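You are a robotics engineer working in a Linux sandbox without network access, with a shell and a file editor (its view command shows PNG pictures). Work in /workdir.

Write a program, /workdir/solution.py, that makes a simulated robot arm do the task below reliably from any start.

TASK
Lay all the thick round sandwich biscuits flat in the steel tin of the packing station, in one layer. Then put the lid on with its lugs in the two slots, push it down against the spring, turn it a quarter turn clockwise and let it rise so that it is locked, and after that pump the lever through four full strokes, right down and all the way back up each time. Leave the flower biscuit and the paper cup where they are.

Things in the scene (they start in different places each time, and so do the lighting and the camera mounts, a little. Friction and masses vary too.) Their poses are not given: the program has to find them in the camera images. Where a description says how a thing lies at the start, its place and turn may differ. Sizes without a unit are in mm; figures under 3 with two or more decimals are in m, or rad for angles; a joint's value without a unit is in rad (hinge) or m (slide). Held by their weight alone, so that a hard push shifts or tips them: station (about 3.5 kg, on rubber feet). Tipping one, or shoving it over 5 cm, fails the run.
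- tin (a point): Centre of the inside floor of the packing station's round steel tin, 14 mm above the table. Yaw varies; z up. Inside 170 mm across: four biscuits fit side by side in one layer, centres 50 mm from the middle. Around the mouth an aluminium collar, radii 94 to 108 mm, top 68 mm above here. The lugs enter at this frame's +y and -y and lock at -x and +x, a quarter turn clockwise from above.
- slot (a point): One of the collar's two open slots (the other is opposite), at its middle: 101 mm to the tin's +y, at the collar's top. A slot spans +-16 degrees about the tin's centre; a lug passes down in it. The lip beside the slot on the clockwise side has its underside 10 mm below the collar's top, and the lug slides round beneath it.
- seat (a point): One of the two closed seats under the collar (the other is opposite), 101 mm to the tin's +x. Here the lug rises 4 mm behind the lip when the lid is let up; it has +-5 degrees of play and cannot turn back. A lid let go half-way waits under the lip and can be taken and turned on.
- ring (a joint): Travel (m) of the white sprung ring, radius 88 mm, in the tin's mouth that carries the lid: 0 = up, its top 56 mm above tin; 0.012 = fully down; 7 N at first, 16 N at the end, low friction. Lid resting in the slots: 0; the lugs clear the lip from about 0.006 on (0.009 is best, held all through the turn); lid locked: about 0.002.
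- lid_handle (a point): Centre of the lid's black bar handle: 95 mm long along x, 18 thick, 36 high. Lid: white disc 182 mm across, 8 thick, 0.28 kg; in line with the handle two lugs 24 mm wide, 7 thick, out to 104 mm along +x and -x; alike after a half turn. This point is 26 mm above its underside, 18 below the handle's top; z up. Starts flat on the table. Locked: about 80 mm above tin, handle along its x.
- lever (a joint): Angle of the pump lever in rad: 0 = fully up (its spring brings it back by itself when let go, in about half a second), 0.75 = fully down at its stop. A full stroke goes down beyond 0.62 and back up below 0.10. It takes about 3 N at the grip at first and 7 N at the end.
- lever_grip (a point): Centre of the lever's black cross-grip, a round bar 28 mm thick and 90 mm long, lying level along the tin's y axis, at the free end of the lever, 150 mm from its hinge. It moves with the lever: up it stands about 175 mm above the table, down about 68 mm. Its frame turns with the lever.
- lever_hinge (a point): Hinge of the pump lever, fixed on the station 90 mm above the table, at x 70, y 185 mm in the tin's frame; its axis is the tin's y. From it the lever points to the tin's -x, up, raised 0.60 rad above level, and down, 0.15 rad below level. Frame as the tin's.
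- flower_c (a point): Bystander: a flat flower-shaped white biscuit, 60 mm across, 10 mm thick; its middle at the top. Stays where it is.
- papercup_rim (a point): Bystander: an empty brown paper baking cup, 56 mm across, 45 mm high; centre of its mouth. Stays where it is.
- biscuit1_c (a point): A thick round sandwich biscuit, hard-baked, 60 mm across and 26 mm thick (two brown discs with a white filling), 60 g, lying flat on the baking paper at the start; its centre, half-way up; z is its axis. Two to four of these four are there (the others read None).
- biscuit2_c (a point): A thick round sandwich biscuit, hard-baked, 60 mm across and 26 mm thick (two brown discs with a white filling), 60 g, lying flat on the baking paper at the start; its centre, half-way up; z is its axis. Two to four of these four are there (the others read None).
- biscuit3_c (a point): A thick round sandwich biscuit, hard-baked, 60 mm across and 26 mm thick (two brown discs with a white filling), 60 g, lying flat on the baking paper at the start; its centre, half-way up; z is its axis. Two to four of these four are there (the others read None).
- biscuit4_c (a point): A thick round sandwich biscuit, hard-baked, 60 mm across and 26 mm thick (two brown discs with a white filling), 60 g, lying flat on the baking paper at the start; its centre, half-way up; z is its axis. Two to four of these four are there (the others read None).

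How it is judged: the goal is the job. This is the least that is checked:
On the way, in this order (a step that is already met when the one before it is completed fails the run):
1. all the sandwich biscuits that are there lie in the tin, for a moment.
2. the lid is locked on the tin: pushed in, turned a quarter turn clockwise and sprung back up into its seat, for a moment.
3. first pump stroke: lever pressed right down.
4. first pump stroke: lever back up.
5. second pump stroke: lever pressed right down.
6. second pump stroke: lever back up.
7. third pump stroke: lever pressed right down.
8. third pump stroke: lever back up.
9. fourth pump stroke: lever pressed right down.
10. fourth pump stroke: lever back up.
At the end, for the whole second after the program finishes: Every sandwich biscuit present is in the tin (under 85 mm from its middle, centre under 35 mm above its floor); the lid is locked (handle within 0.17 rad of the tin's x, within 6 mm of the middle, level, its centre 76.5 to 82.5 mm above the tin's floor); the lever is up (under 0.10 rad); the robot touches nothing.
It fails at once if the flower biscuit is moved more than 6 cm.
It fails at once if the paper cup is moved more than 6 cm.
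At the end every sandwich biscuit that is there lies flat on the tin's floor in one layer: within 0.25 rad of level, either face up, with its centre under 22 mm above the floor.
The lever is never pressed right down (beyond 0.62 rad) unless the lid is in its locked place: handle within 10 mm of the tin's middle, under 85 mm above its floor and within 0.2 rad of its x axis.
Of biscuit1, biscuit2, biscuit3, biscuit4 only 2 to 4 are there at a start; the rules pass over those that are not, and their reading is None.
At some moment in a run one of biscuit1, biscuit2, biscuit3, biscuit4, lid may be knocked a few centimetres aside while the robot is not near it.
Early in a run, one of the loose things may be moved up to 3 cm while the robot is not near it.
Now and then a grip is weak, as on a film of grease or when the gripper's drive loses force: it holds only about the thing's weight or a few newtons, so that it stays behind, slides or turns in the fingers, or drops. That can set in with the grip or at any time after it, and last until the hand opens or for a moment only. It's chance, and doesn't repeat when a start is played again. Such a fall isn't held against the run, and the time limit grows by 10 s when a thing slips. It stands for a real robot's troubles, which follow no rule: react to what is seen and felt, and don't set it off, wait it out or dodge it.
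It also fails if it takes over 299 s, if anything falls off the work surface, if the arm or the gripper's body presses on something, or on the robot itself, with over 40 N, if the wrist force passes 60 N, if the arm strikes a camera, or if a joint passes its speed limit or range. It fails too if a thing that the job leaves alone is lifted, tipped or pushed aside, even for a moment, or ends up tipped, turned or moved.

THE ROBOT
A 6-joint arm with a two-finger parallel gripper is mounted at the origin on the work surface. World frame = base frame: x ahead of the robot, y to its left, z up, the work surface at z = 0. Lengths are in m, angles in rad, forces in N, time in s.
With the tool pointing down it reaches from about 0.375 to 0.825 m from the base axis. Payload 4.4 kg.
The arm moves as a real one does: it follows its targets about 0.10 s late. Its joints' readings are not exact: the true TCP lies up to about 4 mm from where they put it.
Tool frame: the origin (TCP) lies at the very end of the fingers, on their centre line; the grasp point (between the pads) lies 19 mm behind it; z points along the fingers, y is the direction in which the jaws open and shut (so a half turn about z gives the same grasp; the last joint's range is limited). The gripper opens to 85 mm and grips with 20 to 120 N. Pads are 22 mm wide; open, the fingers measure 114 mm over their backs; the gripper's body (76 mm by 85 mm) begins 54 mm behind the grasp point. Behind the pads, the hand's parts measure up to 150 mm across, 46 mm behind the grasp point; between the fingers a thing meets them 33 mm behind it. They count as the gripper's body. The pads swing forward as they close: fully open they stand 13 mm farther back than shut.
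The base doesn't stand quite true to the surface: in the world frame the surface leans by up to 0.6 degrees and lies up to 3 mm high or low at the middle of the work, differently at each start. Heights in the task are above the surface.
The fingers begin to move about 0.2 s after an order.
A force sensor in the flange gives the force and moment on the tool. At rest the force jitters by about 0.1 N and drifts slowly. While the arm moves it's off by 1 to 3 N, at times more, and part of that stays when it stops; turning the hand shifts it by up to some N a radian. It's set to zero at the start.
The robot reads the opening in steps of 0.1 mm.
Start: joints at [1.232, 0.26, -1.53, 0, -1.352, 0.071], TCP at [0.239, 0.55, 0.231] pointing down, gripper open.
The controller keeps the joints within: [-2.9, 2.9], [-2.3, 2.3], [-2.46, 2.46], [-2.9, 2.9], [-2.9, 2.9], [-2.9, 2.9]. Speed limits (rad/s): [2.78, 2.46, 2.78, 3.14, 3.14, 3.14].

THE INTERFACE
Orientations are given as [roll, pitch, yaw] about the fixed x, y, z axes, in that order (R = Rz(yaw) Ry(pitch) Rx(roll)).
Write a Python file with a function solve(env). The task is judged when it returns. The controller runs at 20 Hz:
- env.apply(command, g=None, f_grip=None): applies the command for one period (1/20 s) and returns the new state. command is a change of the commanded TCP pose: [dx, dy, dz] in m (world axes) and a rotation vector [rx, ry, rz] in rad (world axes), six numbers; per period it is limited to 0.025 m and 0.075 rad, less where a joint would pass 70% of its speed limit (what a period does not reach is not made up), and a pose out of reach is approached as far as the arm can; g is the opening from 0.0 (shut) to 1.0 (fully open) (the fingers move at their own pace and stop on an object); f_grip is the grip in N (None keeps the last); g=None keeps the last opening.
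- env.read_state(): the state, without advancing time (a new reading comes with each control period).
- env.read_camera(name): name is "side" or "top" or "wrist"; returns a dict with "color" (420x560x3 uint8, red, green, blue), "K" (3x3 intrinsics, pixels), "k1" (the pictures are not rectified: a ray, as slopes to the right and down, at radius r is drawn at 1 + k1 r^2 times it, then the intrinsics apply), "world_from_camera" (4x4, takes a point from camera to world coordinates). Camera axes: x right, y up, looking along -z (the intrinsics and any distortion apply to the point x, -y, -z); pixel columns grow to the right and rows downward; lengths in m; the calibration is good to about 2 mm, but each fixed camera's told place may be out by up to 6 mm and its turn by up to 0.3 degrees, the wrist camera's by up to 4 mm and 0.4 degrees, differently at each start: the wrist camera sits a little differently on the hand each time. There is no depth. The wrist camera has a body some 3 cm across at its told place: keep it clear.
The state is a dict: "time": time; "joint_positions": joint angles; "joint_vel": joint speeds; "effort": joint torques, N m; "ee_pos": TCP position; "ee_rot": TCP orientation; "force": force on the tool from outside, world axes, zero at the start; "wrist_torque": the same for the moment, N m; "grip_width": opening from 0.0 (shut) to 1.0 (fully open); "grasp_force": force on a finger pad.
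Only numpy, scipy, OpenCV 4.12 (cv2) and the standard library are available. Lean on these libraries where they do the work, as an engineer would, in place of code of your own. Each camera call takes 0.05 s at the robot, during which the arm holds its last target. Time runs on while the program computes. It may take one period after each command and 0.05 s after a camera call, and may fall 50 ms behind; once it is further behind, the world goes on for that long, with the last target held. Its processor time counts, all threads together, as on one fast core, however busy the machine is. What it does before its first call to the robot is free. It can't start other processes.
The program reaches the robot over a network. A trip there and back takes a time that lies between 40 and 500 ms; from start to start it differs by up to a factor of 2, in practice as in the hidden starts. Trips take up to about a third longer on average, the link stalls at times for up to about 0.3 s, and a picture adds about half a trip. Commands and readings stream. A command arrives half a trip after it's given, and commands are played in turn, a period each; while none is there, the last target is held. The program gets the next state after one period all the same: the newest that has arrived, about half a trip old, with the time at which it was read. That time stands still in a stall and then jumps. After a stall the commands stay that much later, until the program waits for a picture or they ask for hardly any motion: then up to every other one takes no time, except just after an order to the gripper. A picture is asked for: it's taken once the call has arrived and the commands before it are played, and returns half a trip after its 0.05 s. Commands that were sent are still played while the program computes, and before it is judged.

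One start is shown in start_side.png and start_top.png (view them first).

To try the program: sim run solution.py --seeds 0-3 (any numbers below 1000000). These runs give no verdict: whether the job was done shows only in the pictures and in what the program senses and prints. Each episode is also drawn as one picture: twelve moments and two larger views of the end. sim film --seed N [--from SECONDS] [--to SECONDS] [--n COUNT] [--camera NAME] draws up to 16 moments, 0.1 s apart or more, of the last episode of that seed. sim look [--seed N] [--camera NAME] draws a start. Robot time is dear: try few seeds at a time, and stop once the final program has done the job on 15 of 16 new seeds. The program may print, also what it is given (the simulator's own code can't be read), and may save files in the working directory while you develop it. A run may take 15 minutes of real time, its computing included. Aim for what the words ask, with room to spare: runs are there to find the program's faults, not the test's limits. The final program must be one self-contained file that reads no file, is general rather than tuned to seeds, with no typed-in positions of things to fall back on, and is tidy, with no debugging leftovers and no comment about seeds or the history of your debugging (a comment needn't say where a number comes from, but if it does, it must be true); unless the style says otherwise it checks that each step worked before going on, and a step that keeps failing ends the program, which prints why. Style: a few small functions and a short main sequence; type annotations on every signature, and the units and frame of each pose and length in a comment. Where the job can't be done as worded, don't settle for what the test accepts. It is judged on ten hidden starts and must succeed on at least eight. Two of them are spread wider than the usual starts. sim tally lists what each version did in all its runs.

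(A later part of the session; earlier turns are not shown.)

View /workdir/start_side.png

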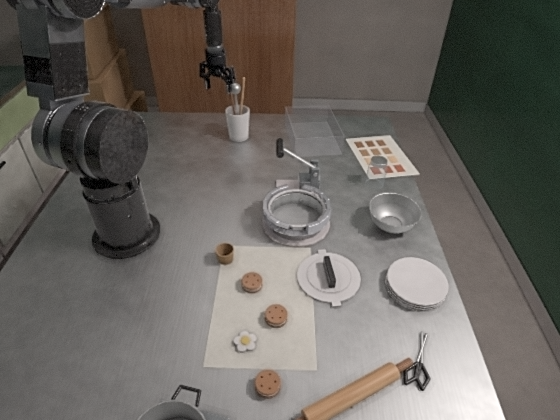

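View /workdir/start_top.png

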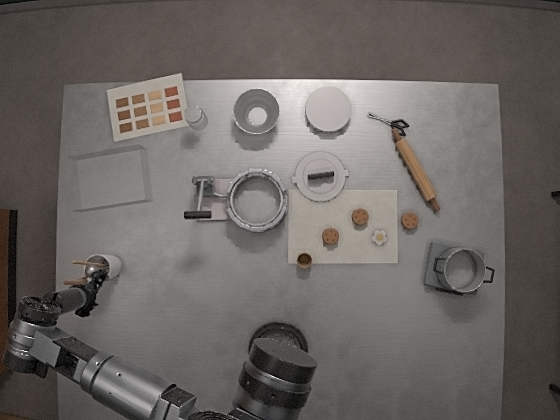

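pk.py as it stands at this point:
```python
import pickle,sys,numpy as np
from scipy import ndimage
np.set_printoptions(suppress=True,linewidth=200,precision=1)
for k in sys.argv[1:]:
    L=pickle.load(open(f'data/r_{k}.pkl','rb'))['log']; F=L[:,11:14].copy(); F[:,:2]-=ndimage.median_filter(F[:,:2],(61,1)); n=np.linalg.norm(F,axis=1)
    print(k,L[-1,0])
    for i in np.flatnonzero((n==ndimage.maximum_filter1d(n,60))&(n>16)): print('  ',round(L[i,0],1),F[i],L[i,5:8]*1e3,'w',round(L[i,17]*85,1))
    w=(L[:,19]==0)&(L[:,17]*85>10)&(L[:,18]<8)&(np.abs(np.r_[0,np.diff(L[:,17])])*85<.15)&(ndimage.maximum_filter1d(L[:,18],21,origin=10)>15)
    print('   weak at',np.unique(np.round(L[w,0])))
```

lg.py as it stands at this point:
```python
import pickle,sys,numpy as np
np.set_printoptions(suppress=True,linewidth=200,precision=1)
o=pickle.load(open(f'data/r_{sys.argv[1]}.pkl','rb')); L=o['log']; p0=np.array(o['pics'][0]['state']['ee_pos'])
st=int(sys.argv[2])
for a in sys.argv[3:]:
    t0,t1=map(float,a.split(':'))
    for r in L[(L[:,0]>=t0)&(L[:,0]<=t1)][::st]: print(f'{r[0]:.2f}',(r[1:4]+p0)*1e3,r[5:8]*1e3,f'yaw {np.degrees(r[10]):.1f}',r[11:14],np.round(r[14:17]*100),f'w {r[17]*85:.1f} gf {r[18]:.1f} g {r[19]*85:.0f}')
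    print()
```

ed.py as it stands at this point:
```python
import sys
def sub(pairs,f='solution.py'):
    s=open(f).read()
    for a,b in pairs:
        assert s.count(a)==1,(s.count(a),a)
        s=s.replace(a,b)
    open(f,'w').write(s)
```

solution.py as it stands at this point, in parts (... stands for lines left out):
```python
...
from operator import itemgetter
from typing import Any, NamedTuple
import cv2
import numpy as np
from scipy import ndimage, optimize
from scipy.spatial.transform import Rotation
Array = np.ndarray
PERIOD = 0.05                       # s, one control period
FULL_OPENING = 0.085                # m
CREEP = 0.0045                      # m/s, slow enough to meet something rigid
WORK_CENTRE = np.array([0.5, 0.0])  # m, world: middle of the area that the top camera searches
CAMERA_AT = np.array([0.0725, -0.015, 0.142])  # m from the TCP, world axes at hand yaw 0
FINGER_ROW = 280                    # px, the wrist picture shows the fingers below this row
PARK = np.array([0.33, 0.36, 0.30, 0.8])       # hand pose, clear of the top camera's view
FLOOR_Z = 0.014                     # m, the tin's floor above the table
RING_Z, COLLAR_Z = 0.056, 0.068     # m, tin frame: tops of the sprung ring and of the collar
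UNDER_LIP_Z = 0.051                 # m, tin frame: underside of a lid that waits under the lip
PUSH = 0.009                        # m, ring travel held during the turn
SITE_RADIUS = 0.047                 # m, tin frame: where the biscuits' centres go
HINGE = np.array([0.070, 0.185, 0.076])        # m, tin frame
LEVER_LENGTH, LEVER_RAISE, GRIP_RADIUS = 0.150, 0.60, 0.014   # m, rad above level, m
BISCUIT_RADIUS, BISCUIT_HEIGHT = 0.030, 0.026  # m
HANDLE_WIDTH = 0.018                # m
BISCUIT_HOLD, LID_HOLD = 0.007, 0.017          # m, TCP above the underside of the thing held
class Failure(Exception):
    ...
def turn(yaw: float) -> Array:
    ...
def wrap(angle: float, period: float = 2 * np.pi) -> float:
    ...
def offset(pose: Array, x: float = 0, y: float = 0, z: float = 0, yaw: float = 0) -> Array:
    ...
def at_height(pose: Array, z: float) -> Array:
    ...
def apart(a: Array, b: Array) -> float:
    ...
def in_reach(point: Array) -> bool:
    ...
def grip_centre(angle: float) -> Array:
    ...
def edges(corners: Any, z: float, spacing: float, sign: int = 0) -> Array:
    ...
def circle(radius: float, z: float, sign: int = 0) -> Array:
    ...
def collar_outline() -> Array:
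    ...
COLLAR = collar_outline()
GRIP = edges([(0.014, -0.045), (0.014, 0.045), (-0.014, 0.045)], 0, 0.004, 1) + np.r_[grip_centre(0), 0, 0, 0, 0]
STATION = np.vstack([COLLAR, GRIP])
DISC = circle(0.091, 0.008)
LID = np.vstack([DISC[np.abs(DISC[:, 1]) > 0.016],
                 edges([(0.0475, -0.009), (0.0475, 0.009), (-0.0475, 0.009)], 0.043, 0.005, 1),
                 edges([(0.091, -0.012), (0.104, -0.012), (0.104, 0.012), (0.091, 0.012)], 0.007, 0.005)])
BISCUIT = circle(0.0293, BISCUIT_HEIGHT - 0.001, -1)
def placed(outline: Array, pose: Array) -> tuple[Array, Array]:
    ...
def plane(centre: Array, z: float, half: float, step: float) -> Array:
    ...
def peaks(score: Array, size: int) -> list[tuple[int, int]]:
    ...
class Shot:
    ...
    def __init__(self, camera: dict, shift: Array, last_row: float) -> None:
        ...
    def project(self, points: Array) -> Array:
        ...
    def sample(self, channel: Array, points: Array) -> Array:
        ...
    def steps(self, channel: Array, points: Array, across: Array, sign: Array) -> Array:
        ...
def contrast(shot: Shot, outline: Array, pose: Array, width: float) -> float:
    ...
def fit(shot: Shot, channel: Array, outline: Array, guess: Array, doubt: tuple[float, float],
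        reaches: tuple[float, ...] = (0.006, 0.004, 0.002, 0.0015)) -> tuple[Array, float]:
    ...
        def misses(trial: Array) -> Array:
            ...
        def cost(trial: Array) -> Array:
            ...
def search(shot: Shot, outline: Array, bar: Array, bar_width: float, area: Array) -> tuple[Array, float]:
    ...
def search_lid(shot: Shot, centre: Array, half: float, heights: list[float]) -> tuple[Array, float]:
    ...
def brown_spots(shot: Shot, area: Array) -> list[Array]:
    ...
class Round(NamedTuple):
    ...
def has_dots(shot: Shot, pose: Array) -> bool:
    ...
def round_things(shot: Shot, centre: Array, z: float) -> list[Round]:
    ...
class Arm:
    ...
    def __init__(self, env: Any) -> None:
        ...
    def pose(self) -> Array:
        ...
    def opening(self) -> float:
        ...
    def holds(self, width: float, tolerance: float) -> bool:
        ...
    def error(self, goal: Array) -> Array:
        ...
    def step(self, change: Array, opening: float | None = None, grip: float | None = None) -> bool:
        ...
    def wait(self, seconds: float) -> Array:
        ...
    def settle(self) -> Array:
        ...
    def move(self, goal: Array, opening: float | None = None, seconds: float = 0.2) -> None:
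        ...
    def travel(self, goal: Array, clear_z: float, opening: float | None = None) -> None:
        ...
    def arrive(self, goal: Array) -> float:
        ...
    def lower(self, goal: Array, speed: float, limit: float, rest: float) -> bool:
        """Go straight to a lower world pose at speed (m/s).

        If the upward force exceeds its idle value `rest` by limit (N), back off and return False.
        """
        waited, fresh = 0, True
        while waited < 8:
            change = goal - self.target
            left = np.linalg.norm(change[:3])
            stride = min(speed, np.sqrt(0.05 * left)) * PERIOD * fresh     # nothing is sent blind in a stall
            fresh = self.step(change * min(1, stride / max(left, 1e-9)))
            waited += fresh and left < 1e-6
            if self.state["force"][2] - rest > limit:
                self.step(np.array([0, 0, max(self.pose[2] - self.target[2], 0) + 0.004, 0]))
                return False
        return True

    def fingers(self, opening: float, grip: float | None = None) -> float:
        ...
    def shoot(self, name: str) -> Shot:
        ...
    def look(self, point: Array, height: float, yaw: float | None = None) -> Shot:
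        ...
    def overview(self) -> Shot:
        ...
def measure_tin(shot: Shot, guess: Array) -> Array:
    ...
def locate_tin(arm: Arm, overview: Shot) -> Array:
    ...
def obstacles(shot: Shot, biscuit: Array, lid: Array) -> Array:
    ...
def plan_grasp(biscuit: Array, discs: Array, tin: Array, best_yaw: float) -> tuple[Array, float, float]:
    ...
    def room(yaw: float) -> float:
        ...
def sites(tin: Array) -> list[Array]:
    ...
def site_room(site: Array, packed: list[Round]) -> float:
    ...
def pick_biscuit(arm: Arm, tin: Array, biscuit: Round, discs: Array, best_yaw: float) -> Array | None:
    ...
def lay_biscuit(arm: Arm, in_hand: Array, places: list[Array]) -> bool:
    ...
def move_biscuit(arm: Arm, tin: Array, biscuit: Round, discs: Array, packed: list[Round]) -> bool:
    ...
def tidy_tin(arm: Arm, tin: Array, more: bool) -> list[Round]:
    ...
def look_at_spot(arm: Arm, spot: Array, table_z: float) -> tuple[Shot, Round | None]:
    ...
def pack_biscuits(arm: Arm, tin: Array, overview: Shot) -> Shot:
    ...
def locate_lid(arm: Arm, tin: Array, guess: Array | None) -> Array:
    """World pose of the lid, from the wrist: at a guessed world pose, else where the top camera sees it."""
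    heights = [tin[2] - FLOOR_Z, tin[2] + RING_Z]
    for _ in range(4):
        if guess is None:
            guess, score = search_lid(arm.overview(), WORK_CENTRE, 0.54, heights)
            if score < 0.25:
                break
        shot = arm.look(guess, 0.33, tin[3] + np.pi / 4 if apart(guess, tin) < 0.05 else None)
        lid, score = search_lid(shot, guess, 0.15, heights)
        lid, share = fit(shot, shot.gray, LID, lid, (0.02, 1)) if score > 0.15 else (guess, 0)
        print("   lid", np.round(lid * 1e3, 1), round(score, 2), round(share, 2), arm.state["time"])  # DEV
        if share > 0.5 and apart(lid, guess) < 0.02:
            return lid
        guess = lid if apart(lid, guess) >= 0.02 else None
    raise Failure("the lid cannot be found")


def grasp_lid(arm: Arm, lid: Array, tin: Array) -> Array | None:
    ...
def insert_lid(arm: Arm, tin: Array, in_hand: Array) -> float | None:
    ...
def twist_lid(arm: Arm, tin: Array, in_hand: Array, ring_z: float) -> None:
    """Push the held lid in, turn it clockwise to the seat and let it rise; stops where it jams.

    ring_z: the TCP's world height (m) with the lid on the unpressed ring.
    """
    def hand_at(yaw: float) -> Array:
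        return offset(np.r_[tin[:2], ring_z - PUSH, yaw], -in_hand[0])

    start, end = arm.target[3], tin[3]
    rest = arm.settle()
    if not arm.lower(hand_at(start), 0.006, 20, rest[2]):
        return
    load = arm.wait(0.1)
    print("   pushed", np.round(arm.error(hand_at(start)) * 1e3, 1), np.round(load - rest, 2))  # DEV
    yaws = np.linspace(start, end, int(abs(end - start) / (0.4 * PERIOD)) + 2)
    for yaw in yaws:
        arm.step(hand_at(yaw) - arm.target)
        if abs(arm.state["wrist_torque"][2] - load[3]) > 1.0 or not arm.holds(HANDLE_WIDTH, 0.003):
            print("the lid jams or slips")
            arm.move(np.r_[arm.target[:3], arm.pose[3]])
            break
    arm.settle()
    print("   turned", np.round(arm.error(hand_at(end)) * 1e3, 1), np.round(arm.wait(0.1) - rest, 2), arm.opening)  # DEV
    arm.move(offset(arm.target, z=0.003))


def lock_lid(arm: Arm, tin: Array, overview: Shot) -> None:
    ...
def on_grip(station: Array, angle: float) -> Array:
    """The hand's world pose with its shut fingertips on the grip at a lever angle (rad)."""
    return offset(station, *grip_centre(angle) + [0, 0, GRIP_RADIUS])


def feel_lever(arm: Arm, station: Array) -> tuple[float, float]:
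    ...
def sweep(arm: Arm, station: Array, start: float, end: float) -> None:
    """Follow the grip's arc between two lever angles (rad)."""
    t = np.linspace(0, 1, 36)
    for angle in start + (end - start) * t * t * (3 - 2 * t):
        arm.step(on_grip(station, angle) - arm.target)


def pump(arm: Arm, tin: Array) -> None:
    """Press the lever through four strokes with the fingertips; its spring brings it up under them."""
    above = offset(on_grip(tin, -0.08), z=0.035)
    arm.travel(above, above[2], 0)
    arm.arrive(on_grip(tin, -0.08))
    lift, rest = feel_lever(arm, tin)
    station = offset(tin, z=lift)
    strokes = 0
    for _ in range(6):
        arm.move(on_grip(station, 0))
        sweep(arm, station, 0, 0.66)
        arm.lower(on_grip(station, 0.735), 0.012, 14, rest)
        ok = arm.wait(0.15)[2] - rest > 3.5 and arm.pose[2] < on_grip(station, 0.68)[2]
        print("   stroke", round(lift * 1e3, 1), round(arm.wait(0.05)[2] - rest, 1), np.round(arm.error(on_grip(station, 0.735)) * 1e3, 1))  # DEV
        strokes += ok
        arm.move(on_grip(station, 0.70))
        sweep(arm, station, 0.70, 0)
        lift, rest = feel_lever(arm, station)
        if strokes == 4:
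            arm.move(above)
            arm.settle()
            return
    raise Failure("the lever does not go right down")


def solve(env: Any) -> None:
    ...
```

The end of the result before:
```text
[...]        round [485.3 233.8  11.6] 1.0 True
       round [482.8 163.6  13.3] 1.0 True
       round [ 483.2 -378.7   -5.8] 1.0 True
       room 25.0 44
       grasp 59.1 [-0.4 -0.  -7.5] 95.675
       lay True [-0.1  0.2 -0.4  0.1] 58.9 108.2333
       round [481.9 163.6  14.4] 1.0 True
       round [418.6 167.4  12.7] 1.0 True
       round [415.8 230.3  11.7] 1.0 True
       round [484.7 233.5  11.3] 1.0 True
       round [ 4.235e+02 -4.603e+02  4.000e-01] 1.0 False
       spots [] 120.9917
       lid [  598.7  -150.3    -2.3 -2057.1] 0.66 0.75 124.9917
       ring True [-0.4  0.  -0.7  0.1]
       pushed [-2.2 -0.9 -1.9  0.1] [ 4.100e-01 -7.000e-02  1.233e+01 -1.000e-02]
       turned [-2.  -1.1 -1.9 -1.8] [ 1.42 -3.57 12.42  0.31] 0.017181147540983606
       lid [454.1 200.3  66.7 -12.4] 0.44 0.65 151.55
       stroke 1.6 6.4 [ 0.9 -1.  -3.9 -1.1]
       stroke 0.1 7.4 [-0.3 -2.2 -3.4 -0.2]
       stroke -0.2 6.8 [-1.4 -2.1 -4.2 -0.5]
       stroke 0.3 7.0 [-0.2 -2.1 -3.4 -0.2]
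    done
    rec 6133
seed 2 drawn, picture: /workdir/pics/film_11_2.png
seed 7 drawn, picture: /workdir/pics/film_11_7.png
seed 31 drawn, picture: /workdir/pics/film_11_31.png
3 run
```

```bash
cd /workdir; python3 pk.py 429 5808 6133; python3 lg.py 429 2 141:153; python3 - <<'E'
import pickle,cv2,numpy as np
R=[]
for k in (429,5808,6133):
    P=pickle.load(open(f'data/r_{k}.pkl','rb'))['pics']; R.append(np.hstack([P[i]['color'][:320,:,::-1] for i in(-4,-2,-1)]))
cv2.imwrite('m.png',np.vstack(R))
E
```

View /workdir/m.png

```text
429 159.7917
   21.2 [-1.7  1.1 18.6] [ 461.8 -105.9    0.6] w 59.1
   46.7 [-1.2  0.2 18.3] [ 540.7 -187.     0.9] w 59.1
   74.4 [-0.6  1.1 18.7] [ 343.9 -278.1   -0.4] w 59.1
   102.9 [ 2.4  5.2 25.1] [657.6 -48.6  13. ] w 17.2
   129.7 [-9.   8.2 15.7] [497.1 334.4 174.8] w -0.0
   137.4 [-15.9  11.4  23.4] [504.6 333.5 185.4] w -0.0
   145.2 [-17.2   9.2  21.6] [500.5 334.9 179.6] w 0.0
   152.6 [-10.9   6.   17.4] [497.  334.7 173.7] w -0.0
   weak at []
5808 161.6833
   23.6 [-0.8  1.2 19.8] [ 522.2 -195.     3.3] w 59.1
   47.7 [-1.2  0.5 19.3] [ 492.6 -327.1    1.3] w 59.1
   74.2 [-0.2  1.6 17.6] [ 320.8 -386.6    2.5] w 58.9
   130.2 [-4.1  9.9 13.2] [439.3 239.5 179.7] w -0.0
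   138.0 [-11.1  11.8  18. ] [444.3 239.1 184.7] w -0.0
   146.0 [-15.9  11.8  23.3] [444.7 239.7 186.5] w -0.0
   153.8 [-15.3  11.6  21.8] [445.1 239.6 187. ] w -0.0
   weak at []
6133 188.4
   19.6 [ 1.5  0.9 23.3] [ 402.7 -149.    -0.1] w 59.1
   44.8 [-1.  -0.  17.8] [ 401.7 -264.6    1.1] w 59.1
   71.0 [-2.1 -3.2 15.6] [ 609.  -343.1    3.3] w 58.9
   131.4 [-0.2  1.6 19.1] [ 599.  -150.2   15.4] w 17.2
   157.0 [-8.8  3.6 16.6] [394.9 385.5 180.4] w -0.0
   164.8 [-11.    2.7  16.7] [395.5 387.1 181.6] w 0.0
   172.8 [-12.9   0.7  18.4] [395.8 387.1 181.4] w 0.0
   180.6 [-13.7   5.2  17.8] [394.5 387.2 180.1] w 0.0
   weak at []
141.00 [481.6 337.6 112.7] [483.9 338.   86.7] yaw -13.6 [-3.8  0.3  6.5] [32. 28. -3.] w -0.0 gf 3.3 g 0
141.10 [482.3 337.4 120.7] [483.6 337.8  88.5] yaw -13.6 [1.8 5.5 5.8] [117. -84.  -3.] w -0.0 gf 3.2 g 0
141.20 [483.5 337.1 129.3] [482.7 337.   92. ] yaw -13.6 [3.6 4.1 5.3] [  90. -106.   -2.] w -0.0 gf 3.1 g 0
141.30 [485.3 336.7 138. ] [481.2 335.8  96.7] yaw -13.6 [2.4 3.  4.5] [  78. -105.   -2.] w 0.0 gf 2.9 g 0
141.38 [487.6 336.1 146.7] [480.6 335.3 101.9] yaw -13.6 [ 4.1 -0.   3.9] [  38. -115.   -2.] w 0.0 gf 2.7 g 0
141.49 [490.3 335.5 155. ] [480.7 335.3 110.4] yaw -13.6 [ 2.7 -4.1  3.7] [-48. -94.  -3.] w -0.0 gf 2.4 g 0
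141.60 [493.4 334.7 162.8] [481.1 335.7 119.5] yaw -13.6 [ 1.6 -4.1  3. ] [-51. -80.  -3.] w -0.0 gf 2.1 g 0
141.70 [496.5 334.  169.8] [482.  336.4 129.4] yaw -13.5 [-0.6 -5.3  2.7] [-69. -49.  -4.] w -0.0 gf 2.0 g 0
141.80 [499.6 333.2 175.9] [484.7 337.1 140.7] yaw -13.4 [-2.9 -5.   3.8] [-76. -23.  -5.] w -0.0 gf 1.9 g 0
141.89 [502.4 332.5 180.9] [488.2 336.9 150.6] yaw -13.5 [-1.4 -4.5  3. ] [-66. -29.  -4.] w -0.0 gf 1.7 g 0
142.00 [504.7 332.  184.6] [492.4 336.  160.7] yaw -13.5 [-0.2 -3.4  2.4] [-28. -51.  -3.] w -0.0 gf 1.3 g 0
142.10 [506.2 331.6 186.9] [495.9 335.  168.1] yaw -13.6 [ 0.5 -1.1  2.6] [  2. -56.  -4.] w -0.0 gf 1.2 g 0
142.20 [506.8 331.5 187.8] [499.1 334.  174.6] yaw -13.6 [ 0.1 -0.3  3.2] [ -2. -51.  -4.] w -0.0 gf 1.1 g 0
142.30 [507.1 331.4 188.2] [502.1 333.2 180.4] yaw -13.6 [-0.5 -1.1  0.8] [-10. -46.  -4.] w -0.0 gf 1.0 g 0
142.39 [508.6 331.  190.2] [504.5 332.6 184.9] yaw -13.6 [-0.2 -1.8  2.1] [-15. -43.  -4.] w -0.0 gf 1.0 g 0
142.49 [510.8 330.5 193.4] [506.5 332.3 188.6] yaw -13.6 [-0.8 -2.   1.7] [-17. -41.  -3.] w -0.0 gf 1.0 g 0
142.60 [512.8 330.  196.1] [507.5 332.  190.5] yaw -13.6 [-2.1 -1.1 -0.6] [ 1. -2. -3.] w 0.0 gf 0.0 g 0
142.69 [513.7 329.8 197.3] [507.5 331.7 191. ] yaw -13.6 [-2.9 -1.1 -0.4] [ 2. -1. -2.] w 0.0 gf 0.0 g 0
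142.78 [513.7 329.8 197.4] [508.  331.1 191.8] yaw -13.5 [-2.1 -1.2 -0.8] [ 1. -0. -3.] w 0.0 gf 0.0 g 0
142.90 [513.7 329.8 197.4] [510.8 330.5 194.6] yaw -13.5 [-1.8 -0.8 -1.1] [ 1. -1. -3.] w 0.0 gf 0.0 g 0
143.00 [513.7 329.8 197.4] [513.6 330.4 197.3] yaw -13.6 [-2.7 -1.1  0. ] [ 1. -2. -3.] w 0.0 gf 0.0 g 0
143.09 [513.7 329.8 197.4] [514.8 330.3 198.2] yaw -13.6 [-2.5 -1.3 -0.2] [ 1. -3. -3.] w 0.0 gf 0.0 g 0
143.19 [513.3 329.9 196.8] [514.7 330.1 198.2] yaw -13.6 [-2.6 -1.1 -0.7] [ 2. -2. -3.] w 0.0 gf 0.0 g 0
143.30 [512.5 330.1 195.5] [514.7 330.1 198.2] yaw -13.6 [-2.9 -1.  -0.5] [ 2. -2. -4.] w 0.0 gf 0.0 g 0
143.39 [511.7 330.3 194.3] [514.7 330.1 198.2] yaw -13.6 [-2.8 -1.1 -0.3] [ 2. -2. -4.] w 0.0 gf 0.0 g 0
143.48 [510.8 330.5 193.1] [514.7 330.1 198.2] yaw -13.6 [-2.7 -1.  -0.7] [ 2. -3. -4.] w 0.0 gf 0.0 g 0
143.59 [510.  330.7 191.8] [514.6 330.1 198.1] yaw -13.6 [-2.6 -0.8 -0.3] [ 3. -3. -3.] w 0.0 gf 0.0 g 0
143.69 [509.2 330.9 190.6] [513.1 328.9 196.2] yaw -13.6 [-2.9 -1.5 -0.1] [-1.  2. -2.] w 0.0 gf 0.0 g 0
143.80 [508.4 331.1 189.4] [511.7 328.2 192.7] yaw -13.7 [-2.7 -0.4  0.2] [-0. -2. -2.] w 0.0 gf 0.0 g 0
143.89 [507.5 331.3 188.1] [510.2 328.5 190.4] yaw -13.7 [-2.7 -0.8  0.1] [-0. -1. -2.] w 0.0 gf 0.0 g 0
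144.00 [506.7 331.5 186.9] [508.8 330.1 189.2] yaw -13.6 [-2.3 -1.2  0.2] [ 1. -1. -2.] w 0.0 gf 0.0 g 0
144.10 [505.9 331.7 185.6] [508.2 331.1 189.1] yaw -13.6 [-2.2 -1.1  0. ] [ 2. -1. -3.] w 0.0 gf 0.0 g 0
144.20 [505.1 331.9 184.4] [507.5 331.7 188.8] yaw -13.6 [-0.9 -2.3  2.3] [-29. -34.  -3.] w 0.0 gf 1.1 g 0
144.28 [505.2 331.9 192.2] [506.9 331.9 188.1] yaw -13.6 [-0.7 -2.6  2.2] [-37. -30.  -3.] w 0.0 gf 1.2 g 0
144.39 [506.6 331.5 188.3] [505.9 332.1 186.6] yaw -13.6 [-3.1 -1.8  3.9] [-13.   7.  -3.] w 0.0 gf 2.0 g 0
144.49 [506.8 331.5 187.8] [505.2 332.4 186.1] yaw -13.6 [-0.2 -2.7  2. ] [-27. -37.  -3.] w 0.0 gf 1.0 g 0
144.59 [506.3 331.6 187. ] [504.6 332.1 188.2] yaw -13.6 [-0.5 -1.1  1.7] [  2. -45.  -3.] w -0.0 gf 1.0 g 0
144.70 [504.8 331.9 184.8] [504.6 332.1 188.6] yaw -13.6 [-0.2 -1.7  2.1] [-13. -40.  -3.] w -0.0 gf 1.1 g 0
144.79 [502.7 332.5 181.3] [504.7 332.1 188.7] yaw -13.6 [-0.4 -2.6  1.5] [-31. -36.  -4.] w 0.0 gf 1.0 g 0
144.90 [500.  333.1 176.6] [505.  332.4 189. ] yaw -13.6 [-2.4 -0.9 -0.3] [ 0. -1. -3.] w 0.0 gf 0.0 g 0
145.00 [497.1 333.8 170.9] [505.  332.4 189. ] yaw -13.6 [-3.2 -1.7 -0.2] [-3.  5. -2.] w 0.0 gf 0.0 g 0
145.10 [494.  334.6 164.3] [505.8 333.9 187.8] yaw -13.7 [-11.2  -6.1   9.6] [-97. 158.  -6.] w 0.0 gf 4.8 g 0
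145.18 [491.  335.3 157. ] [503.  334.4 183.4] yaw -13.6 [-21.2   3.1  19. ] [102. 355.   1.] w 0.0 gf 9.3 g 0
145.28 [488.4 335.9 149.2] [499.1 335.3 176.8] yaw -13.6 [-20.4   2.4  17.4] [ 62. 349.  -1.] w -0.0 gf 8.3 g 0
145.40 [486.  336.5 141. ] [495.4 336.2 169.1] yaw -13.6 [-18.1   2.9  15.6] [ 83. 312.  -0.] w -0.0 gf 7.3 g 0
145.50 [484.2 336.9 132.8] [492.8 336.9 161.9] yaw -13.6 [-12.3   0.3  10.8] [ 41. 213.  -1.] w -0.0 gf 5.2 g 0
145.56 [482.8 337.3 124.8] [491.3 337.3 157.4] yaw -13.6 [-11.8   1.   11.5] [ 47. 201.  -1.] w -0.0 gf 5.0 g 0
145.56 [481.9 337.5 117.2] [491.3 337.3 157.4] yaw -13.6 [-11.8   1.   11.5] [ 47. 201.  -1.] w -0.0 gf 5.0 g 0
145.80 [481.5 337.6 110.3] [486.  338.2 138.1] yaw -13.6 [-7.   6.4  7.1] [137.  91.   1.] w -0.0 gf 3.6 g 0
145.89 [481.3 337.6 104.4] [485.4 338.  135.5] yaw -13.6 [-6.4  4.9  7. ] [121.  82.   0.] w -0.0 gf 3.4 g 0
145.99 [481.3 337.6  99.6] [486.1 338.7 133.8] yaw -13.6 [-9.3 -4.9  7.4] [-64. 136.  -3.] w 0.0 gf 3.6 g 0
146.10 [481.5 337.6  96.1] [485.4 339.2 126.7] yaw -13.6 [-10.1   1.8   8. ] [ 36. 153.  -1.] w -0.0 gf 3.8 g 0
146.19 [481.5 337.6  94.3] [484.2 339.3 119.2] yaw -13.6 [-8.3  3.1  8.1] [ 88. 128.  -1.] w -0.0 gf 3.6 g 0
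146.30 [481.6 337.6  93.5] [483.5 339.3 111.3] yaw -13.6 [-8.3  3.2  7.4] [ 84. 124.  -0.] w -0.0 gf 3.5 g 0
146.40 [481.7 337.5  92.3] [483.4 339.2 105.5] yaw -13.6 [-8.7  2.6  7.3] [ 71. 120.  -2.] w -0.0 gf 3.4 g 0
146.49 [481.8 337.5  91.1] [483.3 339.1 101.5] yaw -13.6 [-9.3  1.5  6.8] [ 71. 128.  -1.] w -0.0 gf 3.4 g 0
146.60 [482.  337.5  89.9] [483.3 339.1  98.5] yaw -13.6 [-8.6  2.3  6.3] [ 65. 110.  -1.] w -0.0 gf 3.3 g 0
146.70 [482.1 337.4  88.7] [483.3 339.1  97.4] yaw -13.6 [-9.4  1.6  6.7] [ 49. 138.  -1.] w -0.0 gf 3.3 g 0
146.80 [482.2 337.4  87.5] [483.4 339.2  96.8] yaw -13.6 [-9.6 -1.   6.9] [  4. 146.  -2.] w -0.0 gf 3.3 g 0
146.90 [482.3 337.4  86.3] [483.5 339.2  95.9] yaw -13.6 [-8.5 -1.   6.7] [ -6. 128.  -3.] w -0.0 gf 3.3 g 0
146.99 [482.4 337.4  85.1] [483.5 339.3  94.8] yaw -13.6 [-10.2  -1.2   7.1] [ -3. 154.  -2.] w -0.0 gf 3.3 g 0
147.09 [482.5 337.3  84.1] [483.5 339.3  93.4] yaw -13.6 [-9.9 -0.7  6.8] [ -3. 155.  -2.] w -0.0 gf 3.3 g 0
147.20 [482.6 337.3  83.4] [483.6 339.3  92.1] yaw -13.6 [-9.8 -1.7  7. ] [-16. 144.  -2.] w -0.0 gf 3.3 g 0
147.30 [482.6 337.3  83. ] [483.6 339.4  90.9] yaw -13.6 [-9.5 -2.6  7.2] [-27. 139.  -3.] w 0.0 gf 3.3 g 0
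147.38 [482.6 337.3  82.9] [483.6 339.4  89.9] yaw -13.6 [-9.5 -2.1  6.6] [-28. 144.  -3.] w 0.0 gf 3.3 g 0
147.50 [482.6 337.3  82.9] [483.7 339.4  88.5] yaw -13.6 [-9.9 -2.5  6.5] [-28. 144.  -3.] w 0.0 gf 3.3 g 0
147.58 [482.6 337.3  82.9] [483.7 339.4  87.7] yaw -13.6 [-9.8 -2.7  6.8] [-30. 142.  -3.] w 0.0 gf 3.3 g 0
147.70 [482.6 337.3  82.9] [483.7 339.4  86.9] yaw -13.6 [-9.7 -2.7  6.6] [-33. 141.  -3.] w 0.0 gf 3.3 g 0
147.80 [482.6 337.3  82.9] [483.7 339.4  86.7] yaw -13.6 [-9.8 -2.5  6.9] [-33. 138.  -4.] w 0.0 gf 3.3 g 0
147.90 [482.6 337.3  82.9] [483.7 339.4  86.6] yaw -13.6 [-9.7 -2.8  6.8] [-34. 139.  -3.] w 0.0 gf 3.3 g 0
148.00 [482.6 337.3  83.4] [483.7 339.4  86.6] yaw -13.6 [-9.5 -2.7  6.7] [-33. 139.  -3.] w 0.0 gf 3.3 g 0
148.10 [482.1 337.4  87.6] [483.7 339.4  86.6] yaw -13.6 [-9.9 -2.7  6.5] [-34. 140.  -3.] w 0.0 gf 3.3 g 0
148.20 [482.  337.5  88.1] [483.7 339.4  86.6] yaw -13.6 [-9.9 -2.6  7. ] [-33. 140.  -3.] w 0.0 gf 3.3 g 0
148.29 [481.9 337.5  89.1] [483.7 339.4  86.6] yaw -13.6 [-9.7 -2.8  6.7] [-34. 140.  -4.] w 0.0 gf 3.3 g 0
148.40 [481.7 337.5  91.9] [483.7 339.4  86.6] yaw -13.6 [-9.9 -2.8  6.6] [-34. 140.  -4.] w 0.0 gf 3.3 g 0
148.50 [481.4 337.6  96.3] [483.7 339.4  86.6] yaw -13.6 [-9.6 -2.7  6.8] [-34. 139.  -3.] w 0.0 gf 3.3 g 0
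148.59 [481.3 337.6 102. ] [483.5 339.2  86.8] yaw -13.6 [-4.7  0.8  6.6] [37. 41. -3.] w -0.0 gf 3.3 g 0
148.69 [481.4 337.6 108.9] [483.3 339.   88.4] yaw -13.6 [0.8 5.2 6.8] [124. -73.  -2.] w -0.0 gf 3.2 g 0
148.80 [481.9 337.5 116.6] [482.3 338.2  92.2] yaw -13.6 [2.8 3.8 5.7] [  88. -106.   -2.] w -0.0 gf 3.1 g 0
148.89 [482.9 337.3 125. ] [480.9 337.1  96.4] yaw -13.6 [2.4 2.9 5.1] [  76. -104.   -2.] w -0.0 gf 2.9 g 0
149.00 [484.4 336.9 133.6] [480.1 336.4 103.2] yaw -13.6 [3.3 0.3 4.2] [  15. -115.   -3.] w -0.0 gf 2.6 g 0
149.10 [486.4 336.4 142.4] [480.3 336.5 111.2] yaw -13.6 [ 2.3 -3.2  3.4] [-52. -90.  -4.] w -0.0 gf 2.4 g 0
149.12 [488.9 335.8 150.9] [480.3 336.5 112.6] yaw -13.6 [ 1.9 -3.1  3.7] [-56. -86.  -3.] w -0.0 gf 2.4 g 0
149.12 [491.8 335.1 159. ] [480.3 336.5 112.6] yaw -13.6 [ 1.9 -3.1  3.7] [-56. -86.  -3.] w -0.0 gf 2.4 g 0
149.39 [494.9 334.3 166.4] [484.  338.8 136.7] yaw -13.5 [-4.7 -6.6  5.1] [-101.   45.   -5.] w 0.0 gf 2.7 g 0
149.49 [498.1 333.6 173. ] [484.8 338.9 139.1] yaw -13.5 [-0.6 -1.3  3. ] [ -5. -44.  -3.] w -0.0 gf 2.1 g 0
149.60 [501.1 332.9 178.5] [485.  337.1 143.2] yaw -13.4 [0.1 2.2 3.3] [ 55. -55.  -2.] w 0.0 gf 1.9 g 0
149.70 [503.7 332.2 182.9] [488.5 336.3 152.5] yaw -13.5 [-0.3 -2.6  3.9] [-44. -36.  -5.] w 0.0 gf 1.6 g 0
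149.80 [505.6 331.8 186. ] [493.1 335.7 162.7] yaw -13.6 [-2.  -3.2  2.8] [-59. -26.  -4.] w 0.0 gf 1.5 g 0
149.90 [506.6 331.5 187.6] [497.1 335.  171. ] yaw -13.6 [ 0.6 -2.4  1.8] [-21. -48.  -3.] w -0.0 gf 1.2 g 0
150.00 [506.8 331.5 187.8] [500.2 334.1 177.3] yaw -13.6 [ 0.2 -0.7  1.7] [ -5. -49.  -3.] w -0.0 gf 1.1 g 0
150.09 [507.7 331.3 189. ] [502.7 333.5 182.3] yaw -13.6 [-0.  -1.3  2.1] [-11. -45.  -4.] w -0.0 gf 1.0 g 0
150.20 [509.7 330.8 191.8] [505.3 332.9 187.2] yaw -13.6 [-0.1 -1.4  1.3] [-17. -41.  -4.] w -0.0 gf 1.0 g 0
150.28 [511.9 330.2 194.9] [506.7 332.6 189.8] yaw -13.6 [-2.2 -0.8 -0.4] [ 0. -3. -3.] w 0.0 gf 0.0 g 0
150.38 [513.4 329.9 197. ] [507.4 332.5 191.1] yaw -13.6 [-2.5 -0.7 -0. ] [ 1. -2. -2.] w 0.0 gf 0.0 g 0
150.48 [513.7 329.8 197.4] [507.3 331.9 191. ] yaw -13.6 [-3.  -0.8 -0.3] [ 2. -1. -3.] w 0.0 gf 0.0 g 0
150.60 [513.7 329.8 197.4] [508.6 331.  192.1] yaw -13.6 [-2.6 -1.7 -0.7] [ 1. -1. -3.] w 0.0 gf 0.0 g 0
150.70 [513.7 329.8 197.4] [511.5 330.7 195. ] yaw -13.6 [-2.6 -0.9 -0.6] [ 2. -2. -3.] w 0.0 gf 0.0 g 0
150.79 [513.7 329.8 197.4] [513.8 330.7 197.4] yaw -13.6 [-2.5 -1.4 -0.1] [ 1. -4. -4.] w 0.0 gf 0.0 g 0
150.90 [513.7 329.8 197.4] [514.5 330.5 198.2] yaw -13.6 [-2.6 -1.2 -0.5] [ 1. -2. -4.] w 0.0 gf 0.0 g 0
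150.99 [512.9 330.  196.2] [514.5 330.5 198.2] yaw -13.6 [-2.9 -1.  -0.6] [ 1. -3. -3.] w 0.0 gf 0.0 g 0
151.10 [512.1 330.2 194.9] [514.5 330.5 198.2] yaw -13.6 [-2.9 -1.1 -0.4] [ 2. -2. -3.] w 0.0 gf 0.0 g 0
151.19 [511.2 330.4 193.7] [514.5 330.5 198.2] yaw -13.6 [-2.8 -1.3 -0.5] [ 2. -3. -3.] w 0.0 gf 0.0 g 0
151.28 [510.4 330.6 192.4] [514.5 330.5 198.2] yaw -13.6 [-2.8 -1.  -0.5] [ 1. -2. -4.] w 0.0 gf 0.0 g 0
151.40 [509.6 330.8 191.2] [513.9 330.1 197.6] yaw -13.6 [-2.7 -1.2  0.1] [ 3. -3. -3.] w 0.0 gf 0.0 g 0
151.49 [508.8 331.  190. ] [512.4 328.9 195.1] yaw -13.7 [-2.9 -1.3  1.3] [-0. -2. -3.] w 0.0 gf 0.0 g 0
151.60 [508.7 331.  198.5] [510.9 328.5 191.7] yaw -13.7 [-2.  -1.1  0.7] [ 0. -1. -2.] w 0.0 gf 0.0 g 0
151.70 [507.4 331.3 191.4] [509.4 329.3 189.7] yaw -13.7 [-2.  -1.3 -0. ] [ 1. -2. -3.] w 0.0 gf 0.0 g 0
151.79 [506.8 331.5 187.8] [508.5 330.2 189.5] yaw -13.6 [-2.3 -1.2 -0.6] [ 2. -2. -3.] w 0.0 gf 0.0 g 0
151.90 [506.6 331.5 187.6] [507.8 330.7 193.4] yaw -13.6 [-2.8 -1.   0.4] [-1.  1. -3.] w 0.0 gf 0.0 g 0
152.00 [505.6 331.8 186.1] [507.9 331.6 195.5] yaw -13.6 [-2.7 -1.9  0.4] [-1.  1. -3.] w 0.0 gf 0.0 g 0
152.10 [503.8 332.2 183.2] [508.2 332.5 193.7] yaw -13.6 [-2.4 -1.2 -0.1] [ 3. -3. -2.] w 0.0 gf 0.0 g 0
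152.20 [501.4 332.8 179.1] [507.2 332.  191.7] yaw -13.6 [-2.4 -1.   0. ] [-0. -1. -3.] w 0.0 gf 0.0 g 0
152.30 [498.6 333.5 173.9] [506.7 332.3 190. ] yaw -13.6 [-2.1 -1.5 -0. ] [ 0. -2. -2.] w 0.0 gf 0.0 g 0
152.39 [495.5 334.2 167.7] [505.3 332.8 187.2] yaw -13.6 [-7.2  0.3  7.7] [27. 82. -2.] w -0.0 gf 3.8 g 0
152.50 [492.5 334.9 160.7] [502.1 333.5 182.3] yaw -13.6 [-15.1   6.   15.2] [137. 248.   2.] w -0.0 gf 7.3 g 0
152.59 [489.7 335.6 153.1] [498.9 334.3 177.3] yaw -13.5 [-19.2   8.5  16.4] [163. 303.   2.] w -0.0 gf 8.1 g 0
152.70 [487.1 336.2 145.1] [495.5 335.  170.5] yaw -13.5 [-11.7   3.1  11. ] [ 83. 193.   0.] w -0.0 gf 5.4 g 0
152.80 [485.1 336.7 136.9] [492.6 335.7 164. ] yaw -13.5 [-16.5   3.7  12.9] [112. 270.   1.] w -0.0 gf 6.4 g 0
152.90 [483.5 337.1 128.8] [489.9 336.4 157. ] yaw -13.5 [-12.1   0.9   9.9] [ 50. 178.  -2.] w -0.0 gf 4.6 g 0
153.00 [482.3 337.4 121. ] [487.4 337.  149.2] yaw -13.5 [-12.3   2.4   9.1] [ 56. 177.  -1.] w -0.0 gf 4.5 g 0
```

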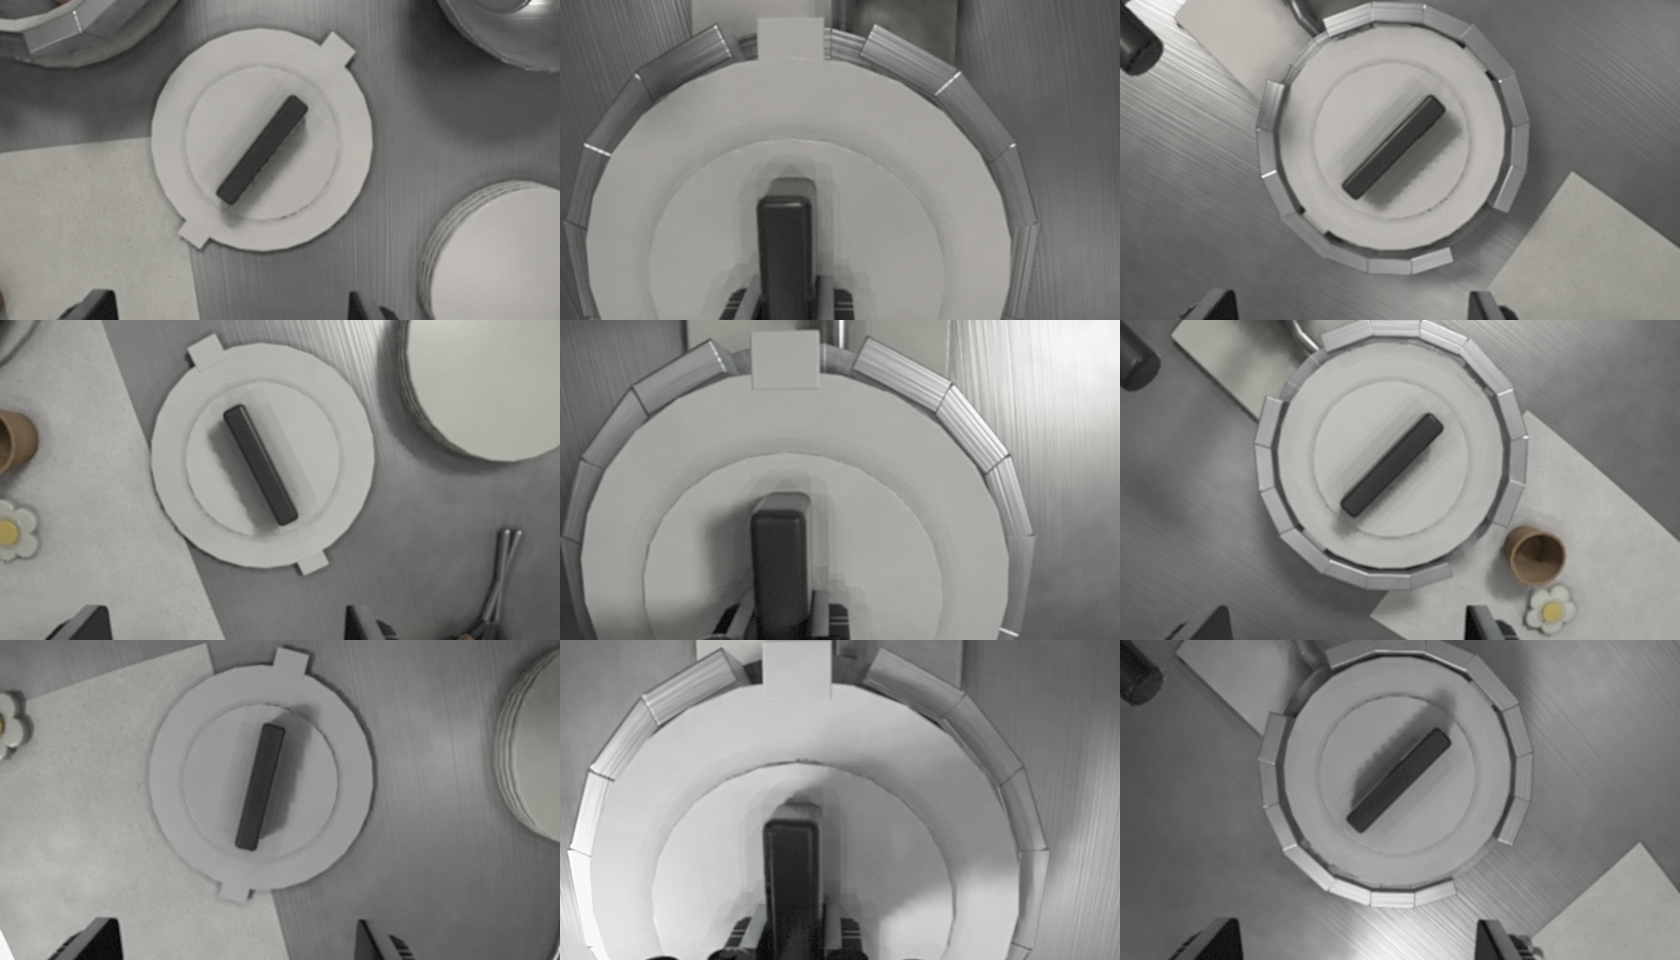

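```bash
cd /workdir; python3 - <<'E'
from ed import sub
sub([('''        waited, fresh = 0, True
        while waited < 8:
            change''','''        waited, fresh = 0, True
        while waited < 8:
            previous = self.state["force"][2]
            change'''),
('if self.state["force"][2] - rest > limit:','if (self.state["force"][2] + previous) / 2 - rest > limit:'),
('''    return offset(station, *grip_centre(angle) + [0, 0, GRIP_RADIUS])''','''    rolled = GRIP_RADIUS * (0.375 - angle)      # the tips roll with the bar and need not slide on it
    return offset(station, *grip_centre(angle) + [rolled, 0, GRIP_RADIUS])'''),
('np.linspace(0, 1, 36)','np.linspace(0, 1, 42)'),
('''arm.lower(on_grip(station, 0.735), 0.012, 14, rest)''','''arm.lower(on_grip(station, 0.74), 0.012, 12, rest)'''),
('''    if not arm.lower(hand_at(start), 0.006, 20, rest[2]):
        return
''','''    if not arm.lower(hand_at(start), 0.006, 20, rest[2]):
        return
    sag = 0.7 * arm.error(hand_at(start)) * [1, 1, 1, 0]    # what the arm yields to the spring
    if not arm.lower(hand_at(start) + sag, 0.006, 20, rest[2]):
        return
'''),
('arm.step(hand_at(yaw) - arm.target)','arm.step(hand_at(yaw) + sag - arm.target)'),
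('share > 0.5 and apart(lid','share > 0.45 and apart(lid'),
])
E
cat > f1.txt <<'E'
_G={}
_lt=locate_tin
def locate_tin(a,o):
    _G['tin']=_lt(a,o); return _G['tin']
_PLAN=__PLAN__
def _fault(s,c,g,f):
    if 'tin' not in _G: return c,g,f
    if _G.get('n',0)>0:
        _G['n']-=1
        return c,(s.g if _G['n']==0 else None) if g is None else g,f
    st=s.e.read_state(); w=st['grip_width']*85; p=np.array(st['ee_pos']); d=apart(p,_G['tin']); h=p[2]-_G['tin'][2]; y=st['ee_rot'][2]-_G['tin'][3]
    B=s.g==0 and 57<w<61 and st['grasp_force']>10; Ld=s.g==0 and 15<w<20 and st['grasp_force']>10
    if B and not _G.get('B') and h<.02: _G['k']=_G.get('k',0)+1; _G['B']=1
    if s.g>0: _G['B']=0
    k=_G.get('k',0)
    if _PLAN and eval(_PLAN[0]):
        print('FAULT',_PLAN.pop(0),round(st['time'],1)); _G['n']=8
        return c,(w+10)/85,f
    return c,g,f
E
cat > inj.sh <<'E'
#!/bin/bash
cat solution.py wrap.txt > dev_$1.py; sed "s/__PLAN__/$2/" f1.txt >> dev_$1.py; sim run dev_$1.py --seeds $1
E
chmod +x inj.sh
./inj.sh 3 "['B and k==1 and d<.15 and h>.07','B and k>=3 and d<.10 and h>.07','Ld and h>.09 and d<.12','Ld and d<.01 and h<.07 and y<.9']" > o3.txt &
./inj.sh 5 "['B and k==2 and d<.09 and h>.07','Ld and h>.09 and d<.035']" > o5.txt &
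./inj.sh 4 "['B and k==3 and d<.052 and h>.07']" > o4.txt; wait; cat o3.txt o5.txt o4.txt
```

```text
seed 3: ran (151.33 s, 3.73 s of it while the program computed)
  peaks (forces smoothed over 0.04 s; joint_speed as a share of its limit): {'wrist_N': 20.75, 'joint_speed': 0.51}
  printed:
       station [490.1 164.   14.2  51.9] 0.85
       tin [486.2 168.9   9.1  58. ] 0.81
       tin [487.9 167.4   9.7  56.5] 0.86
       spots [[0.41, -0.396, 0.026], [0.527, -0.102, 0.026], [0.494, -0.231, 0.026]] 9.5167
       round [525.7 -96.   -5.5] 1.0 True
       room 25.0 48
       grasp 58.9 [-0.5 -0.  -7.6] 19.875
    FAULT B and k==1 and d<.15 and h>.07 21.8
    the biscuit fell
       round [525.3 183.   10.1] 1.0 True
    laying a biscuit in the tin again
       room 18.5 23
       grasp 58.9 [-0.3 -0.  -7.6] 29.6333
       lay True [-0.4 -0.3 -0.6 -0.4] 58.8 39.8833
       round [518.8 203.5   9.7] 1.0 True
       round [ 488.2 -223.6   -1.4] 1.0 False
       round [ 409.5 -390.2   -6.9] 1.0 True
       room 25.0 -42
       grasp 58.9 [ 0.2 -0.  -7.5] 54.0
    FAULT B and k>=3 and d<.10 and h>.07 57.4
    the biscuit fell
       round [459.3 206.   13.3] 1.0 True
       round [520.1 204.1  10. ] 0.98 True
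       spots [] 63.0333
       lid [  622.7  -149.9    -4.3 -2101.2] 0.75 0.8 67.1917
    FAULT Ld and h>.09 and d<.12 75.8
       lid [ 490.   164.4   77.9 1594.6] 0.3 0.64 79.425
       ring True [ -0.7  -0.5 -11.7  -0.1]
       lid [  487.5   165.6    66.8 -1518.9] 0.7 0.78 94.2583
       ring True [ -0.1  -0.1 -13.2  -1. ]
       lid [ 484.5  167.5   67.8 1629.1] 0.74 0.88 108.025
       ring True [ -0.1  -0.8 -14.3  -0.1]
       lid [ 486.1  170.2   77.1 1619.2] 0.42 0.63 122.0667
       ring True [ -0.3  -0.2 -15.5  -0.3]
       lid [ 488.6  168.3   75.8 1633.9] 0.37 0.65 135.25
       ring True [  0.3  -0.5 -11.3   0.3]
       lid [ 487.4  170.    77.9 1638.3] 0.38 0.63 149.6333
    stopped: the lid does not lock
    rec 5400
seed 3 drawn, picture: /workdir/pics/film_14_3.png
1 run
seed 5: ran (142.89 s, 2.08 s of it while the program computed)
  peaks (forces smoothed over 0.04 s; joint_speed as a share of its limit): {'wrist_N': 20.73, 'joint_speed': 0.53}
  printed:
       station [ 518.7  122.1   14.2 -142.8] 0.85
       tin [ 518.8  125.8    8.  -121.6] 0.87
       tin [ 516.7  118.8    8.7 -121. ] 0.85
       spots [[0.488, -0.258, 0.026], [0.692, -0.045, 0.026], [0.539, -0.387, 0.026]] 9.675
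       round [692.7 -42.5  -6.9] 1.0 True
       room 25.0 43
       grasp 58.9 [-0.3 -0.  -7.5] 20.525
       lay True [ 0.1 -0.2 -0.3  0.5] 58.9 31.4833
       round [554.3 151.9   9.8] 1.0 True
       round [ 488.3 -257.6  -10. ] 1.0 True
       round [ 5.409e+02 -3.881e+02  1.000e-01] 1.0 False
       room 25.0 -7
       grasp 59.1 [-0.1 -0.  -7.5] 43.8167
    FAULT B and k==2 and d<.09 and h>.07 46.4
    the biscuit fell
       round [555.7 152.1   8.9] 1.0 True
       round [495.7 160.2   9.4] 0.98 True
       round [ 659.  -507.    -5.7] 0.2 False
       round [ 538.9 -382.8   -6.1] 1.0 False
       spots [] 58.4
       lid [ 663.8 -216.2   -8.7 1417.4] 0.78 0.78 63.05
    FAULT Ld and h>.09 and d<.035 72.3
       lid [ 517.9  121.8   66.5 1444.2] 0.74 0.79 75.6833
       ring True [-0.2 -0.1 -2.  -0.6]
       pushed [-3.9 -1.3 -2.  -0.6] [ 2.140e+00  3.000e-01  1.275e+01 -1.000e-02]
       turned [-4.  -1.1 -2.  -4.2] [ 4.25 -2.17 12.67  0.1 ] 0.017181147540983606
       lid [ 522.9  123.3   61.5 3030.6] 0.54 0.58 102.45
       stroke 4.5 6.4 [-0.5 -1.2 -3.4 -0.3]
       stroke 0.3 7.5 [-2.1 -1.9 -3.5  0.9]
       stroke 0.4 7.4 [-2.  -1.  -2.7 -0.1]
       stroke 0.4 7.0 [-2.3 -1.4 -3.  -0.5]
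    done
    rec 7658
seed 5 drawn, picture: /workdir/pics/film_13_5.png
1 run
seed 4: ran (169.92 s, 2.14 s of it while the program computed)
  peaks (forces smoothed over 0.04 s; joint_speed as a share of its limit): {'wrist_N': 23.12, 'joint_speed': 0.54}
  printed:
       station [ 527.3  202.5   14.3 -267. ] 0.86
       tin [ 525.9  199.2    9.2 -242. ] 0.95
       tin [ 527.1  197.5   10.1 -241.2] 0.77
       spots [[0.488, -0.282, 0.026], [0.593, -0.351, 0.026], [0.374, -0.324, 0.026], [0.395, -0.231, 0.026]] 9.725
       round [ 480.6 -270.2   -5.6] 1.0 True
       round [ 395.  -232.7    1.9] 1.0 False
       round [ 383.  -319.    -4.3] 0.2 False
       round [ 596.8 -354.8   -7.8] 1.0 True
       round [ 388.1 -230.2    1.9] 1.0 False
       round [ 479.6 -270.7   -4.9] 1.0 True
       round [ 381.  -319.    -4.3] 0.2 False
       room 25.0 21
       grasp 59.1 [-0.1 -0.  -7.5] 22.15
    the biscuit stayed behind
       round [ 596.9 -354.8   -7.6] 1.0 True
       round [ 388.1 -230.1    1.9] 1.0 False
       round [ 476.  -264.9   -5. ] 1.0 True
       round [ 597.1 -354.8   -7.4] 1.0 True
       round [ 388.9 -231.2    1.6] 1.0 False
       round [ 476.2 -264.9   -4.8] 1.0 True
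       room 25.0 21
       grasp 59.1 [-0.2 -0.  -7.6] 32.625
       lay True [-0.3 -0.2 -0.6  0.8] 58.9 44.9667
       round [566.9 222.7   8.2] 1.0 True
       round [ 374.3 -329.2   -4. ] 1.0 True
       room 25.0 -59
       grasp 59.1 [-0.2 -0.  -7.7] 58.925
    FAULT B and k==3 and d<.052 and h>.07 62.5
    the biscuit fell
       round [494.  234.1  10.4] 1.0 True
       round [566.5 222.3   9.8] 1.0 True
       round [ 713.  -471.    -4.3] 0.2 False
       round [ 595.1 -354.8   -6.7] 1.0 True
       room 25.0 -59
       grasp 59.1 [ 0.6 -0.  -7.5] 76.9917
       lay True [-0.5  0.1 -0.6  0.2] 59.1 89.3833
       round [494.2 233.8  11.2] 1.0 True
       round [566.5 222.2   9.8] 1.0 True
       round [547.1 154.8   8.9] 1.0 True
       spots [] 96.1
       lid [ 634.9 -133.5   -4.8  735.2] 0.88 0.97 100.275
       ring True [ 0.  -0.6 -0.3  0.1]
       pushed [-3.9 -2.  -2.3 -0.5] [ 0.84  1.07 11.73  0.05]
       turned [-3.5 -2.6 -2.3 -3.1] [ 0.83  5.25 11.9   0.15] 0.017181147540983606
       lid [ 530.1  199.4   63.5 2915.2] 0.58 0.6 129.0667
       stroke 3.5 6.6 [ 0.1 -1.2 -2.6 -0.3]
       stroke 0.3 7.1 [-0.9 -1.3 -2.6  1.3]
       stroke 0.5 7.1 [-2.  -0.5 -3.1 -0.3]
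       stroke 0.3 7.4 [-0.8 -1.3 -2.4  0.8]
    done
    rec 4779
seed 4 drawn, picture: /workdir/pics/film_12_4.png
1 run
```

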